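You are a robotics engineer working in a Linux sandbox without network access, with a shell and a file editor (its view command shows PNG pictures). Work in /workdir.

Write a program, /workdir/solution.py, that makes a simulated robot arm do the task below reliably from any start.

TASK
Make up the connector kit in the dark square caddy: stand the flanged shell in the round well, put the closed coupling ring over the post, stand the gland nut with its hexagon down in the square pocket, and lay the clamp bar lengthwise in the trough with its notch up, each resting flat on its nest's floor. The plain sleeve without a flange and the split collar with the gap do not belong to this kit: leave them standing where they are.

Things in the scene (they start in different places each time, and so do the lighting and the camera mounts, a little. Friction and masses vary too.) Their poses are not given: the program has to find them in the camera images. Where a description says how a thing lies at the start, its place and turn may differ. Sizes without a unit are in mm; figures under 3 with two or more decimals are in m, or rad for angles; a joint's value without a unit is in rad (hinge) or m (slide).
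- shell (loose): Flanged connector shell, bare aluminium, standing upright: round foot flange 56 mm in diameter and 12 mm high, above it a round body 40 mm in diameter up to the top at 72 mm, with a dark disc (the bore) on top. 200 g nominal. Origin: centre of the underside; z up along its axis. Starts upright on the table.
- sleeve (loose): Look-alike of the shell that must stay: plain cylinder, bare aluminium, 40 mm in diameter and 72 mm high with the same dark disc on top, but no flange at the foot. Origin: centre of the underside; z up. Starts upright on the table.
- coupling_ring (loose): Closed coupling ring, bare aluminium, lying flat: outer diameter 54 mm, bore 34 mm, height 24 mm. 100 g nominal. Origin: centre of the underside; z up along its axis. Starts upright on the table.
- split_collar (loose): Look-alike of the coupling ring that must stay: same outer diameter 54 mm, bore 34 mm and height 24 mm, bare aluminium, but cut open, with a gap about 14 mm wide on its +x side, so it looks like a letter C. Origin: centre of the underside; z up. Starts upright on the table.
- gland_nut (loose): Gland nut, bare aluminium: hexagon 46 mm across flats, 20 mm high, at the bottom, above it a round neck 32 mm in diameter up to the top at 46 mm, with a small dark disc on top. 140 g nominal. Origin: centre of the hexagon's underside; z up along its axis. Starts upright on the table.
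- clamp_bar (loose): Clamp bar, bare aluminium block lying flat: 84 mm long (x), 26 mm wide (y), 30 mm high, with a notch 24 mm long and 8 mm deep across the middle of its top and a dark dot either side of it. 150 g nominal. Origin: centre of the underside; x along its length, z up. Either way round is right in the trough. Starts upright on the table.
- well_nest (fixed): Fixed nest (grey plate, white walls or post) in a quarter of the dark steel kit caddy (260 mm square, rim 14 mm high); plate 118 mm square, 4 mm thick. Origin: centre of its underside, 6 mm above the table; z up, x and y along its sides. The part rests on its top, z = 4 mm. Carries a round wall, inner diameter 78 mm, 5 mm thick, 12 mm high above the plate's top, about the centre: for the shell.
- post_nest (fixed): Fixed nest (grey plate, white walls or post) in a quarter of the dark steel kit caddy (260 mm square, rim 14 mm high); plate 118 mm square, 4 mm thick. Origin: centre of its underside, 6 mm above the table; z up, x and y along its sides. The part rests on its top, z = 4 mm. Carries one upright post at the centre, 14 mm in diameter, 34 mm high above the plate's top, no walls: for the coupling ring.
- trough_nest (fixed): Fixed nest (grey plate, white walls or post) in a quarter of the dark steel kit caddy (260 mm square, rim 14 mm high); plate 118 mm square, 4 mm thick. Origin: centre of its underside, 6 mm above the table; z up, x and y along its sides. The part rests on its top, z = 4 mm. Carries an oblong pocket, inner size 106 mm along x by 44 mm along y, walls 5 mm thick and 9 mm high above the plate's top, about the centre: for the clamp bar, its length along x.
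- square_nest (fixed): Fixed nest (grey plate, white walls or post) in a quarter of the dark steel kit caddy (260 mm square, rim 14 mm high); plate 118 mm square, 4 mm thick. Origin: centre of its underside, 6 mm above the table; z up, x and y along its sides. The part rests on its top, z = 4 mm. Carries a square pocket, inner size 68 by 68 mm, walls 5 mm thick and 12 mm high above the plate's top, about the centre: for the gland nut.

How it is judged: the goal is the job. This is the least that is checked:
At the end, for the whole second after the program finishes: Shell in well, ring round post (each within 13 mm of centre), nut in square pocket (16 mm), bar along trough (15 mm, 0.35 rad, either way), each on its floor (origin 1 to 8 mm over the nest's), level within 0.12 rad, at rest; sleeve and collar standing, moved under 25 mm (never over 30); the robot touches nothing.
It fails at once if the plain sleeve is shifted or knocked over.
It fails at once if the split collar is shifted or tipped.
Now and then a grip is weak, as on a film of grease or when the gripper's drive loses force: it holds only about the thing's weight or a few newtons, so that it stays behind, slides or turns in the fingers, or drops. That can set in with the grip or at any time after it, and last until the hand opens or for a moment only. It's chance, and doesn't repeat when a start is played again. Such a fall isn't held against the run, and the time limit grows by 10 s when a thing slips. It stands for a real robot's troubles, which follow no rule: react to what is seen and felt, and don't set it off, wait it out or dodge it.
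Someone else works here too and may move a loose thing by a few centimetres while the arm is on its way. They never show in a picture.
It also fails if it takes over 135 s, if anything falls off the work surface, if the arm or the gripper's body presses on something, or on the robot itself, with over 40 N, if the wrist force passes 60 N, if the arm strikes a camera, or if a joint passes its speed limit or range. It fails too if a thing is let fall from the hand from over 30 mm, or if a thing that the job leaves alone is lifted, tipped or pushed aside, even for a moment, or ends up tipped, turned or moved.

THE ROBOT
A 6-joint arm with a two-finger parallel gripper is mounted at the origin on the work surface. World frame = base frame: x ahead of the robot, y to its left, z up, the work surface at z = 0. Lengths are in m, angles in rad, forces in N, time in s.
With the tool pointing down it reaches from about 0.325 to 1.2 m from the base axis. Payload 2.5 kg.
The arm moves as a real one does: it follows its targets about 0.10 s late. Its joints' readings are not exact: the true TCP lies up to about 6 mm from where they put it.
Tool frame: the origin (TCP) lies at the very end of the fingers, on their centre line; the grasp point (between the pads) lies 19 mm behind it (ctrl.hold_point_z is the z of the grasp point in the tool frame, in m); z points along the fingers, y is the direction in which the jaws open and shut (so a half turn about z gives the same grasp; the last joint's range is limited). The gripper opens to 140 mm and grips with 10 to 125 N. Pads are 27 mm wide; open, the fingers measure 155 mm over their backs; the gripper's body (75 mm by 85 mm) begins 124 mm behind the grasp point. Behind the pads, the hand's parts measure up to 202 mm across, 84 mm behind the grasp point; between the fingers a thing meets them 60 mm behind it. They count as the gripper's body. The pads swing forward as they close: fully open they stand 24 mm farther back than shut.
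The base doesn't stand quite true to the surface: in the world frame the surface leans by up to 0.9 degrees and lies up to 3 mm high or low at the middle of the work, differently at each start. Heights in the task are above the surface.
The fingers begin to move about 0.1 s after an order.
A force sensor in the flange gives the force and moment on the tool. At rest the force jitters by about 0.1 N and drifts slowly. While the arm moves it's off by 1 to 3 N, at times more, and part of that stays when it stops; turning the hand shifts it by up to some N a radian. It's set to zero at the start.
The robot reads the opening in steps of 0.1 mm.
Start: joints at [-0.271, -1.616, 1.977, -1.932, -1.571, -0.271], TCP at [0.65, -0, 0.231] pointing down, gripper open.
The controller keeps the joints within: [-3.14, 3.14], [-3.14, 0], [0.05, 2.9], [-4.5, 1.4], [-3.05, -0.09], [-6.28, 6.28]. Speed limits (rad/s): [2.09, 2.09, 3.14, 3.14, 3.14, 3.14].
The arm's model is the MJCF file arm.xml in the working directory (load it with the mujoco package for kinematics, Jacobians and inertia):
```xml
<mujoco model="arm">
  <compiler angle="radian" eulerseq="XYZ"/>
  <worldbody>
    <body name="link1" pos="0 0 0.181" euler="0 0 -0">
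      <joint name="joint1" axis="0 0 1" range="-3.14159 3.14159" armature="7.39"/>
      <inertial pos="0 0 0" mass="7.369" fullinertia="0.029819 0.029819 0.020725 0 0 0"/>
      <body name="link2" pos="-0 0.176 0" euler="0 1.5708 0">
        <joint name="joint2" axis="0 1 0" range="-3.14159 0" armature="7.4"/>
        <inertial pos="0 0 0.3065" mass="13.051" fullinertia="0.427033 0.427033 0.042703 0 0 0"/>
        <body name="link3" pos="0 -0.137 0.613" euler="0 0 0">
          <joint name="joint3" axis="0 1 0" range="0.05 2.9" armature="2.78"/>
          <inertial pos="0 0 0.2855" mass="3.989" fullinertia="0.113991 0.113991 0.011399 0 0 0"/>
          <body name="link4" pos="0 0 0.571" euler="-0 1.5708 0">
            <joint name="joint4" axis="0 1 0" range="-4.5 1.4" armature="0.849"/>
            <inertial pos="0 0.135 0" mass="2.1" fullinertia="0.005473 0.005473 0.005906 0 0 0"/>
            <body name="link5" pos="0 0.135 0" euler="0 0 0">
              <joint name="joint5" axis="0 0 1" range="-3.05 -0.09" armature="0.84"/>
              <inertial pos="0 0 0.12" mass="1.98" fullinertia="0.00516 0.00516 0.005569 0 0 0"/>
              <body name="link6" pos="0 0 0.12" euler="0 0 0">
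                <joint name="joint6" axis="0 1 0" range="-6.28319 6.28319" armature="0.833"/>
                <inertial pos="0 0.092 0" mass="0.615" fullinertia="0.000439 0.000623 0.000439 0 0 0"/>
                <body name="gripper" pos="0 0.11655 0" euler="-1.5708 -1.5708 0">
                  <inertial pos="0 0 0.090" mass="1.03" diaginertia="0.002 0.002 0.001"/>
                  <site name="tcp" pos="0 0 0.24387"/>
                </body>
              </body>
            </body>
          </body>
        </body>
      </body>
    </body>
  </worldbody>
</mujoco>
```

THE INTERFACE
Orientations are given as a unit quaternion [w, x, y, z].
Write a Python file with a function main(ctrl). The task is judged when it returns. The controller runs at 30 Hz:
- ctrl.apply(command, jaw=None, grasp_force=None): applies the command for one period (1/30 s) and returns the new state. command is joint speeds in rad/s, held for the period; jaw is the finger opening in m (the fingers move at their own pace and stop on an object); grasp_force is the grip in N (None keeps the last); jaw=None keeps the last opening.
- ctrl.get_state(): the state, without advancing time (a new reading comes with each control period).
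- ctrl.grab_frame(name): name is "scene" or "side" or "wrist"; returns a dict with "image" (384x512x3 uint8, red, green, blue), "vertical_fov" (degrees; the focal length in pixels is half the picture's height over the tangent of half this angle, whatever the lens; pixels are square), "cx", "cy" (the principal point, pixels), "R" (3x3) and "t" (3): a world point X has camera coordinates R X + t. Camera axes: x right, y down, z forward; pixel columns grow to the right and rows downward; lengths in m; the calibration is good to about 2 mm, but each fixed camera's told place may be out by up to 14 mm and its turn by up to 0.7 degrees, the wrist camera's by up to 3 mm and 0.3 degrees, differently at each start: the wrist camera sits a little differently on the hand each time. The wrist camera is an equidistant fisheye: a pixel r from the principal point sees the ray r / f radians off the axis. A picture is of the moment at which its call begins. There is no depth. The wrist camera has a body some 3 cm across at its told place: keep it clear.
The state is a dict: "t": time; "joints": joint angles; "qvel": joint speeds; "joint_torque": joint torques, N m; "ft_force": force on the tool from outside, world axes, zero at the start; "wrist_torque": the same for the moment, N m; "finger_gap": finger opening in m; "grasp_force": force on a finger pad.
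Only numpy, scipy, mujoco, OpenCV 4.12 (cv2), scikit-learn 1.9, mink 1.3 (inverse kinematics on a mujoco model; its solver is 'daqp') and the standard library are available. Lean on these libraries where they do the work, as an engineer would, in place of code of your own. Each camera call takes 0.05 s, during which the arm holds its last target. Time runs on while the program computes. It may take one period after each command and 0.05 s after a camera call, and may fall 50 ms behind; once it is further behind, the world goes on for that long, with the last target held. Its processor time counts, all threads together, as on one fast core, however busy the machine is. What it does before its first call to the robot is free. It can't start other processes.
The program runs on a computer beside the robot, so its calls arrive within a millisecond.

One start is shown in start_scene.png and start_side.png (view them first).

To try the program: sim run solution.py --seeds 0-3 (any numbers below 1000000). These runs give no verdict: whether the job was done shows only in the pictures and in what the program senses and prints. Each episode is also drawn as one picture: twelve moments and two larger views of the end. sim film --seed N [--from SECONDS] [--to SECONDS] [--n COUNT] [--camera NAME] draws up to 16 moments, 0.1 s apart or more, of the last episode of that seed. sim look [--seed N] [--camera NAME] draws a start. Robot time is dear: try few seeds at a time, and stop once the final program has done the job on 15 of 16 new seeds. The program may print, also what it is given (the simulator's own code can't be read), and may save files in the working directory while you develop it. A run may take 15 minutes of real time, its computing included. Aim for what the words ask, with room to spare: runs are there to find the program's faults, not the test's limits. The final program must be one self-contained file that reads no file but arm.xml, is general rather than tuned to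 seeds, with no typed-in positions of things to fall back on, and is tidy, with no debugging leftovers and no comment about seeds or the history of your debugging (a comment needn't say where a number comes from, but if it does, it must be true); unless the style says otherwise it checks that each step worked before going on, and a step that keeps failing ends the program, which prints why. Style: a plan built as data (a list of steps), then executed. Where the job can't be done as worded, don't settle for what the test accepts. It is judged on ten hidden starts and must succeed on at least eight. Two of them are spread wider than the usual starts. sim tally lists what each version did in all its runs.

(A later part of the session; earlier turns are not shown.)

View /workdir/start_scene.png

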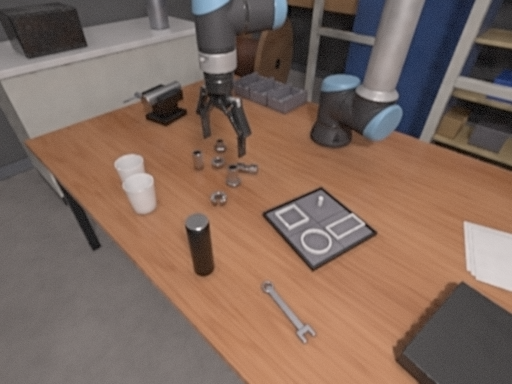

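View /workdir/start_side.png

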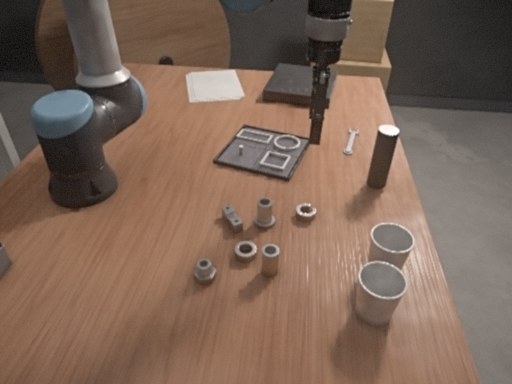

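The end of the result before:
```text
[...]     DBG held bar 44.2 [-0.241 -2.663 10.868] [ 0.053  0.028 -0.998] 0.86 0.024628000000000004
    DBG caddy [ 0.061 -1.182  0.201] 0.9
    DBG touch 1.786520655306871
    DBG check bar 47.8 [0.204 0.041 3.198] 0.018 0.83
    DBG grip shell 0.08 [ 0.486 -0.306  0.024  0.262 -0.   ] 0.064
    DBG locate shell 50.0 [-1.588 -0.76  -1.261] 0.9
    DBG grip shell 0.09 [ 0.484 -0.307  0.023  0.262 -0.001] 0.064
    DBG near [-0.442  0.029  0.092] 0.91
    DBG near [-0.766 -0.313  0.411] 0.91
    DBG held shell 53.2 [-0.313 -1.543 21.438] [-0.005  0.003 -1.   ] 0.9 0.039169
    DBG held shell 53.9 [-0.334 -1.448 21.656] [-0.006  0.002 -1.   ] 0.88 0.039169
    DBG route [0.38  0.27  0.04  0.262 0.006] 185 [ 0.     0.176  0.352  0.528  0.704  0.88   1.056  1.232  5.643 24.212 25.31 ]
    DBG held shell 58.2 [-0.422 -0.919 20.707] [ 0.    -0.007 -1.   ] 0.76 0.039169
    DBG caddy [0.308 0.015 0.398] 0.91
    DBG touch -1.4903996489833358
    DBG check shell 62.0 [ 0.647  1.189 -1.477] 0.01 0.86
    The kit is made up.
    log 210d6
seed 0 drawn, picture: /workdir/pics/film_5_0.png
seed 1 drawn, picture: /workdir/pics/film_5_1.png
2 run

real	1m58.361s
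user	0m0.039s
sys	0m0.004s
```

View /workdir/pics/film_5_0.png

```bash
cd /workdir; cat > dev/frames.py <<'EOF'
import pickle,sys,cv2,numpy as np
fr,st=pickle.load(open(f'dev/data/{sys.argv[1]}.pkl','rb'))
t0,t1=map(float,sys.argv[2:4]); n=int(sys.argv[4]) if len(sys.argv)>4 else 1
ims=[]
for f in [f for f in fr if t0<=f['s']['t']<=t1][::n][:12]:
    im=f['image'][...,::-1].copy(); cv2.putText(im,'%.2f'%f['s']['t'],(5,20),0,.6,(0,255,0),2); ims.append(im)
while len(ims)%3: ims.append(ims[0]*0)
cv2.imwrite('dev/f.png',np.vstack([np.hstack(ims[k:k+3]) for k in range(0,len(ims),3)]))
EOF
python dev/frames.py 49fff 22 44; python -c "import matplotlib" ; cat > dev/sig.py <<'EOF'
import pickle,sys,numpy as np
np.set_printoptions(precision=2,suppress=True)
fr,st=pickle.load(open(f'dev/data/{sys.argv[1]}.pkl','rb'))
t0,t1=map(float,sys.argv[2:4]); n=int(sys.argv[4])
for s in [s for s in st if t0<=s['t']<=t1][::n]: print('%.2f gap %.1f gf %.1f'%(s['t'],s['finger_gap']*1e3,s['grasp_force']),s['ft_force'],s['wrist_torque'])
EOF
python dev/sig.py 49fff 38 45.5 3
```

View /workdir/dev/f.png

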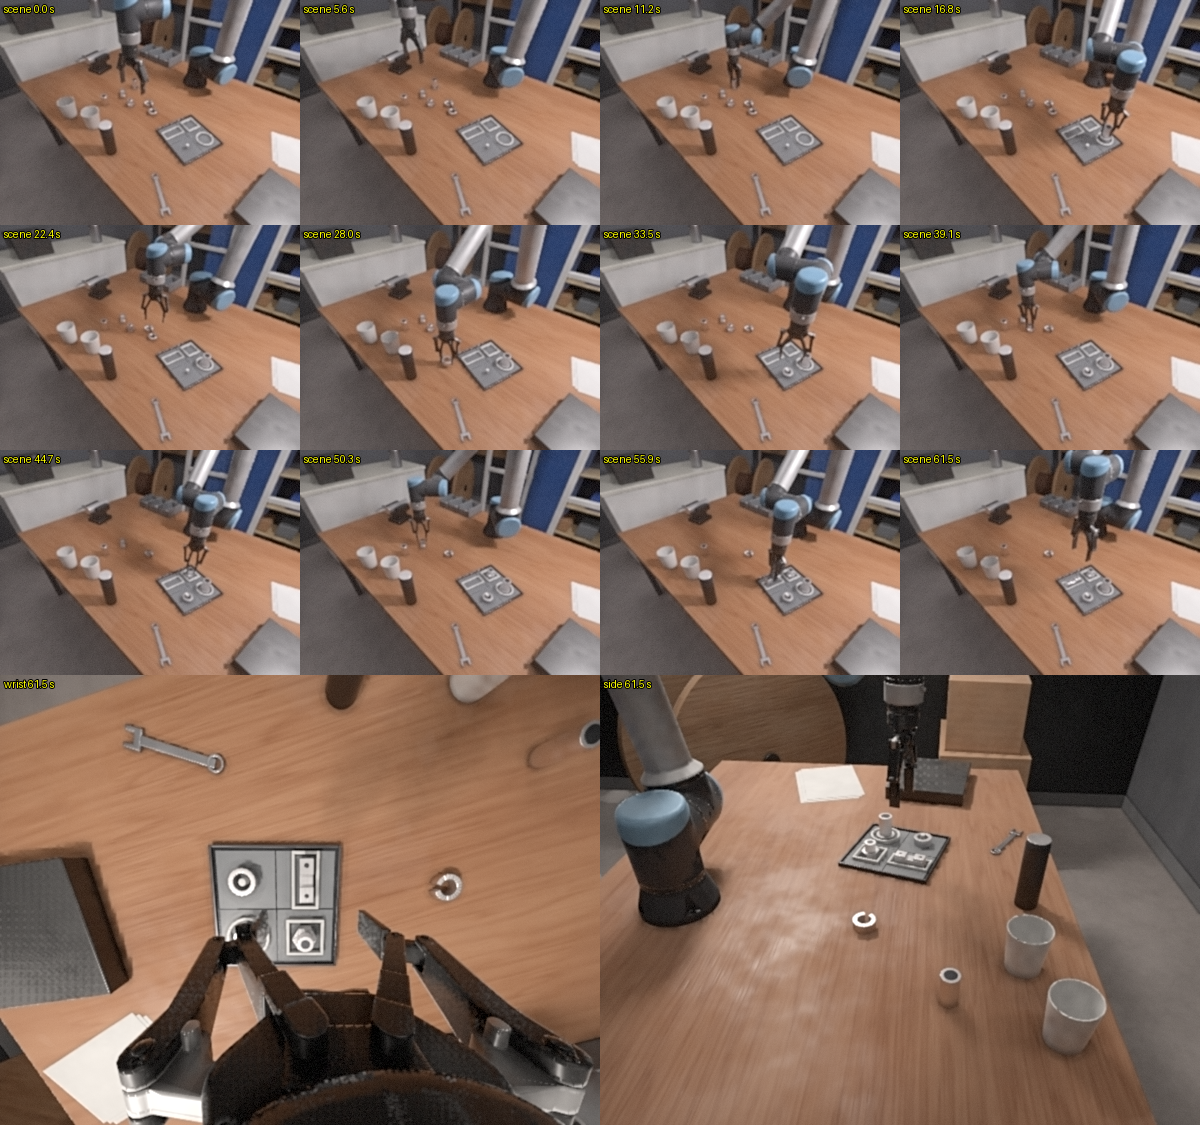

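```text
38.02 gap 55.9 gf 0.0 [-4.57  0.33  0.51] [-0.01  0.15  0.03]
38.12 gap 55.9 gf 0.0 [-4.3  -0.78  0.35] [-0.05  0.14  0.04]
38.22 gap 55.9 gf 0.0 [-3.79 -0.82  0.56] [-0.01  0.13  0.03]
38.32 gap 55.9 gf 0.0 [-3.53  0.61  0.14] [0.   0.12 0.03]
38.42 gap 55.9 gf 0.0 [-3.89 -0.29  0.48] [-0.01  0.13  0.03]
38.52 gap 55.9 gf 0.0 [-3.9  -0.2   0.39] [-0.01  0.13  0.05]
38.67 gap 55.9 gf 0.0 [-3.97 -0.12  0.31] [-0.02  0.14  0.03]
38.77 gap 41.9 gf 0.0 [-3.69 -0.15  0.25] [-0.01  0.12  0.04]
38.87 gap 30.4 gf 25.0 [-3.42 -0.44  2.08] [-0.18 -0.04  0.03]
39.02 gap 30.4 gf 25.0 [-3.54 -0.49  1.92] [-0.14  0.    0.04]
39.12 gap 30.4 gf 24.7 [-3.9   0.33 -1.69] [-0.    0.11  0.04]
39.22 gap 30.4 gf 24.7 [-4.86  0.47 -2.62] [-0.01  0.15  0.03]
39.32 gap 30.4 gf 24.7 [-4.26 -0.12 -2.55] [-0.01  0.15  0.03]
39.42 gap 30.4 gf 24.7 [-4.26 -0.68 -1.32] [-0.03  0.13  0.04]
39.52 gap 30.4 gf 24.7 [-4.7   0.28 -1.89] [-0.    0.14  0.05]
39.62 gap 30.4 gf 24.7 [-3.57  0.27 -1.55] [0.   0.14 0.03]
39.96 gap 30.4 gf 24.7 [-4.18  0.53 -1.95] [0.01 0.14 0.03]
40.06 gap 30.4 gf 24.7 [-4.15  0.45 -2.21] [0.   0.15 0.04]
40.16 gap 30.4 gf 24.7 [-4.24  0.24 -2.15] [-0.02  0.15  0.04]
40.26 gap 30.4 gf 24.7 [-4.1  -0.   -1.76] [-0.01  0.14  0.03]
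40.36 gap 30.4 gf 24.7 [-3.99  0.07 -2.  ] [-0.01  0.14  0.03]
40.46 gap 30.4 gf 24.7 [-4.11  0.14 -1.9 ] [-0.06  0.17  0.04]
40.56 gap 30.4 gf 24.7 [-4.13 -0.99 -1.8 ] [-0.16  0.2   0.04]
40.66 gap 30.4 gf 24.7 [-3.71 -2.49 -1.96] [-0.2   0.2   0.04]
40.76 gap 30.4 gf 24.7 [-3.44 -0.96 -1.37] [-0.14  0.13  0.04]
40.86 gap 30.4 gf 24.7 [-4.6  -0.96 -1.55] [-0.04  0.09  0.04]
40.96 gap 30.4 gf 24.7 [-3.18 -1.69 -2.3 ] [-0.02  0.05  0.03]
41.06 gap 30.4 gf 24.7 [-4.47 -1.11 -2.55] [-0.    0.06  0.04]
41.16 gap 30.4 gf 24.7 [-3.4  -0.96 -2.01] [0.01 0.06 0.03]
41.26 gap 30.4 gf 24.7 [-2.91 -0.63 -1.27] [0.01 0.07 0.04]
41.36 gap 30.4 gf 24.7 [-4.23 -0.57 -2.27] [0.01 0.07 0.03]
41.46 gap 30.4 gf 24.7 [-2.41 -1.04 -4.12] [0.   0.07 0.04]
41.56 gap 30.4 gf 24.7 [-3.67 -0.99 -1.1 ] [0.03 0.08 0.05]
41.66 gap 30.4 gf 24.7 [-4.05 -0.93 -1.96] [0.02 0.11 0.03]
41.76 gap 30.4 gf 24.7 [-3.18  1.12 -2.15] [0.01 0.1  0.03]
41.86 gap 30.4 gf 24.7 [-4.99 -0.9  -1.36] [0.01 0.11 0.04]
41.96 gap 30.4 gf 24.7 [-4.31 -1.23 -2.81] [0.04 0.1  0.03]
42.06 gap 30.4 gf 24.7 [-2.29  0.04 -2.96] [0.03 0.16 0.04]
42.16 gap 30.4 gf 24.7 [-3.43 -1.47 -0.56] [-0.05  0.09  0.04]
42.26 gap 30.4 gf 24.7 [-3.11 -0.25 -1.74] [0.01 0.16 0.04]
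42.36 gap 30.4 gf 24.7 [-3.   -1.23 -2.19] [-0.03  0.16  0.04]
42.46 gap 30.4 gf 24.7 [-4.72 -1.45 -2.8 ] [-0.02  0.15  0.03]
42.56 gap 30.4 gf 24.7 [-5.62 -0.74 -2.36] [0.   0.17 0.04]
42.66 gap 30.4 gf 24.7 [-3.39 -1.13 -1.99] [0.05 0.18 0.03]
42.76 gap 30.4 gf 24.7 [-4.11  0.42 -2.34] [0.18 0.15 0.04]
42.86 gap 30.4 gf 24.7 [-3.76  1.03 -2.58] [0.22 0.1  0.04]
42.96 gap 30.4 gf 24.7 [-3.99  0.56 -2.38] [0.17 0.08 0.04]
43.06 gap 30.4 gf 24.7 [-4.07  0.14 -1.62] [0.08 0.1  0.04]
43.16 gap 30.4 gf 24.7 [-4.1  -0.34 -1.77] [0.02 0.1  0.03]
43.36 gap 30.4 gf 24.7 [-3.75  0.52 -1.95] [0.12 0.07 0.04]
43.46 gap 30.4 gf 24.7 [-2.38  0.79 -1.94] [ 0.13 -0.07  0.05]
43.56 gap 30.4 gf 24.7 [-5.17 -0.79 -2.63] [-0.28  0.57  0.03]
43.66 gap 30.4 gf 24.7 [-4.5  -0.27 -1.35] [-0.16  0.42  0.05]
43.76 gap 30.4 gf 24.7 [-4.34  0.3  -0.93] [-0.1   0.38  0.04]
43.86 gap 30.4 gf 24.7 [-4.5  -0.08 -1.13] [-0.11  0.37  0.05]
43.96 gap 30.4 gf 24.7 [-3.76 -0.33 -1.14] [-0.12  0.36  0.05]
44.06 gap 30.4 gf 24.7 [-4.   -0.81 -1.72] [-0.12  0.36  0.04]
44.16 gap 30.4 gf 24.7 [-4.1   0.54 -1.32] [-0.12  0.39  0.04]
44.26 gap 30.4 gf 24.7 [-3.56 -0.31 -1.91] [-0.13  0.39  0.05]
44.36 gap 30.4 gf 24.7 [-5.03 -0.02 -2.16] [-0.13  0.38  0.05]
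44.46 gap 30.4 gf 26.1 [-1.73  3.17 14.36] [ 0.89 -0.62  0.06]
44.56 gap 30.4 gf 25.0 [-3.91 -0.53  1.41] [-0.28  0.26  0.04]
44.66 gap 30.4 gf 24.9 [-3.48 -0.07 -0.63] [-0.11  0.3   0.05]
44.76 gap 44.4 gf 0.0 [-4.27 -0.05  0.24] [-0.09  0.32  0.05]
44.86 gap 48.3 gf 0.0 [-4.25 -0.09  0.48] [-0.1   0.34  0.04]
44.96 gap 48.3 gf 0.0 [-4.22 -0.13  0.2 ] [-0.1   0.33  0.04]
45.06 gap 48.3 gf 0.0 [-4.45 -0.92 -0.37] [-0.12  0.33  0.05]
45.16 gap 48.3 gf 0.0 [-4.47 -0.73 -1.66] [-0.12  0.35  0.04]
45.26 gap 48.3 gf 0.0 [-4.3   0.32 -0.67] [-0.1   0.32  0.04]
45.36 gap 48.3 gf 0.0 [-3.59 -0.93 -0.02] [-0.11  0.31  0.04]
45.46 gap 48.3 gf 0.0 [-4.58 -0.52  0.03] [-0.11  0.32  0.04]
Traceback (most recent call last):
  File "<string>", line 1, in <module>
    import matplotlib
ModuleNotFoundError: No module named 'matplotlib'
```

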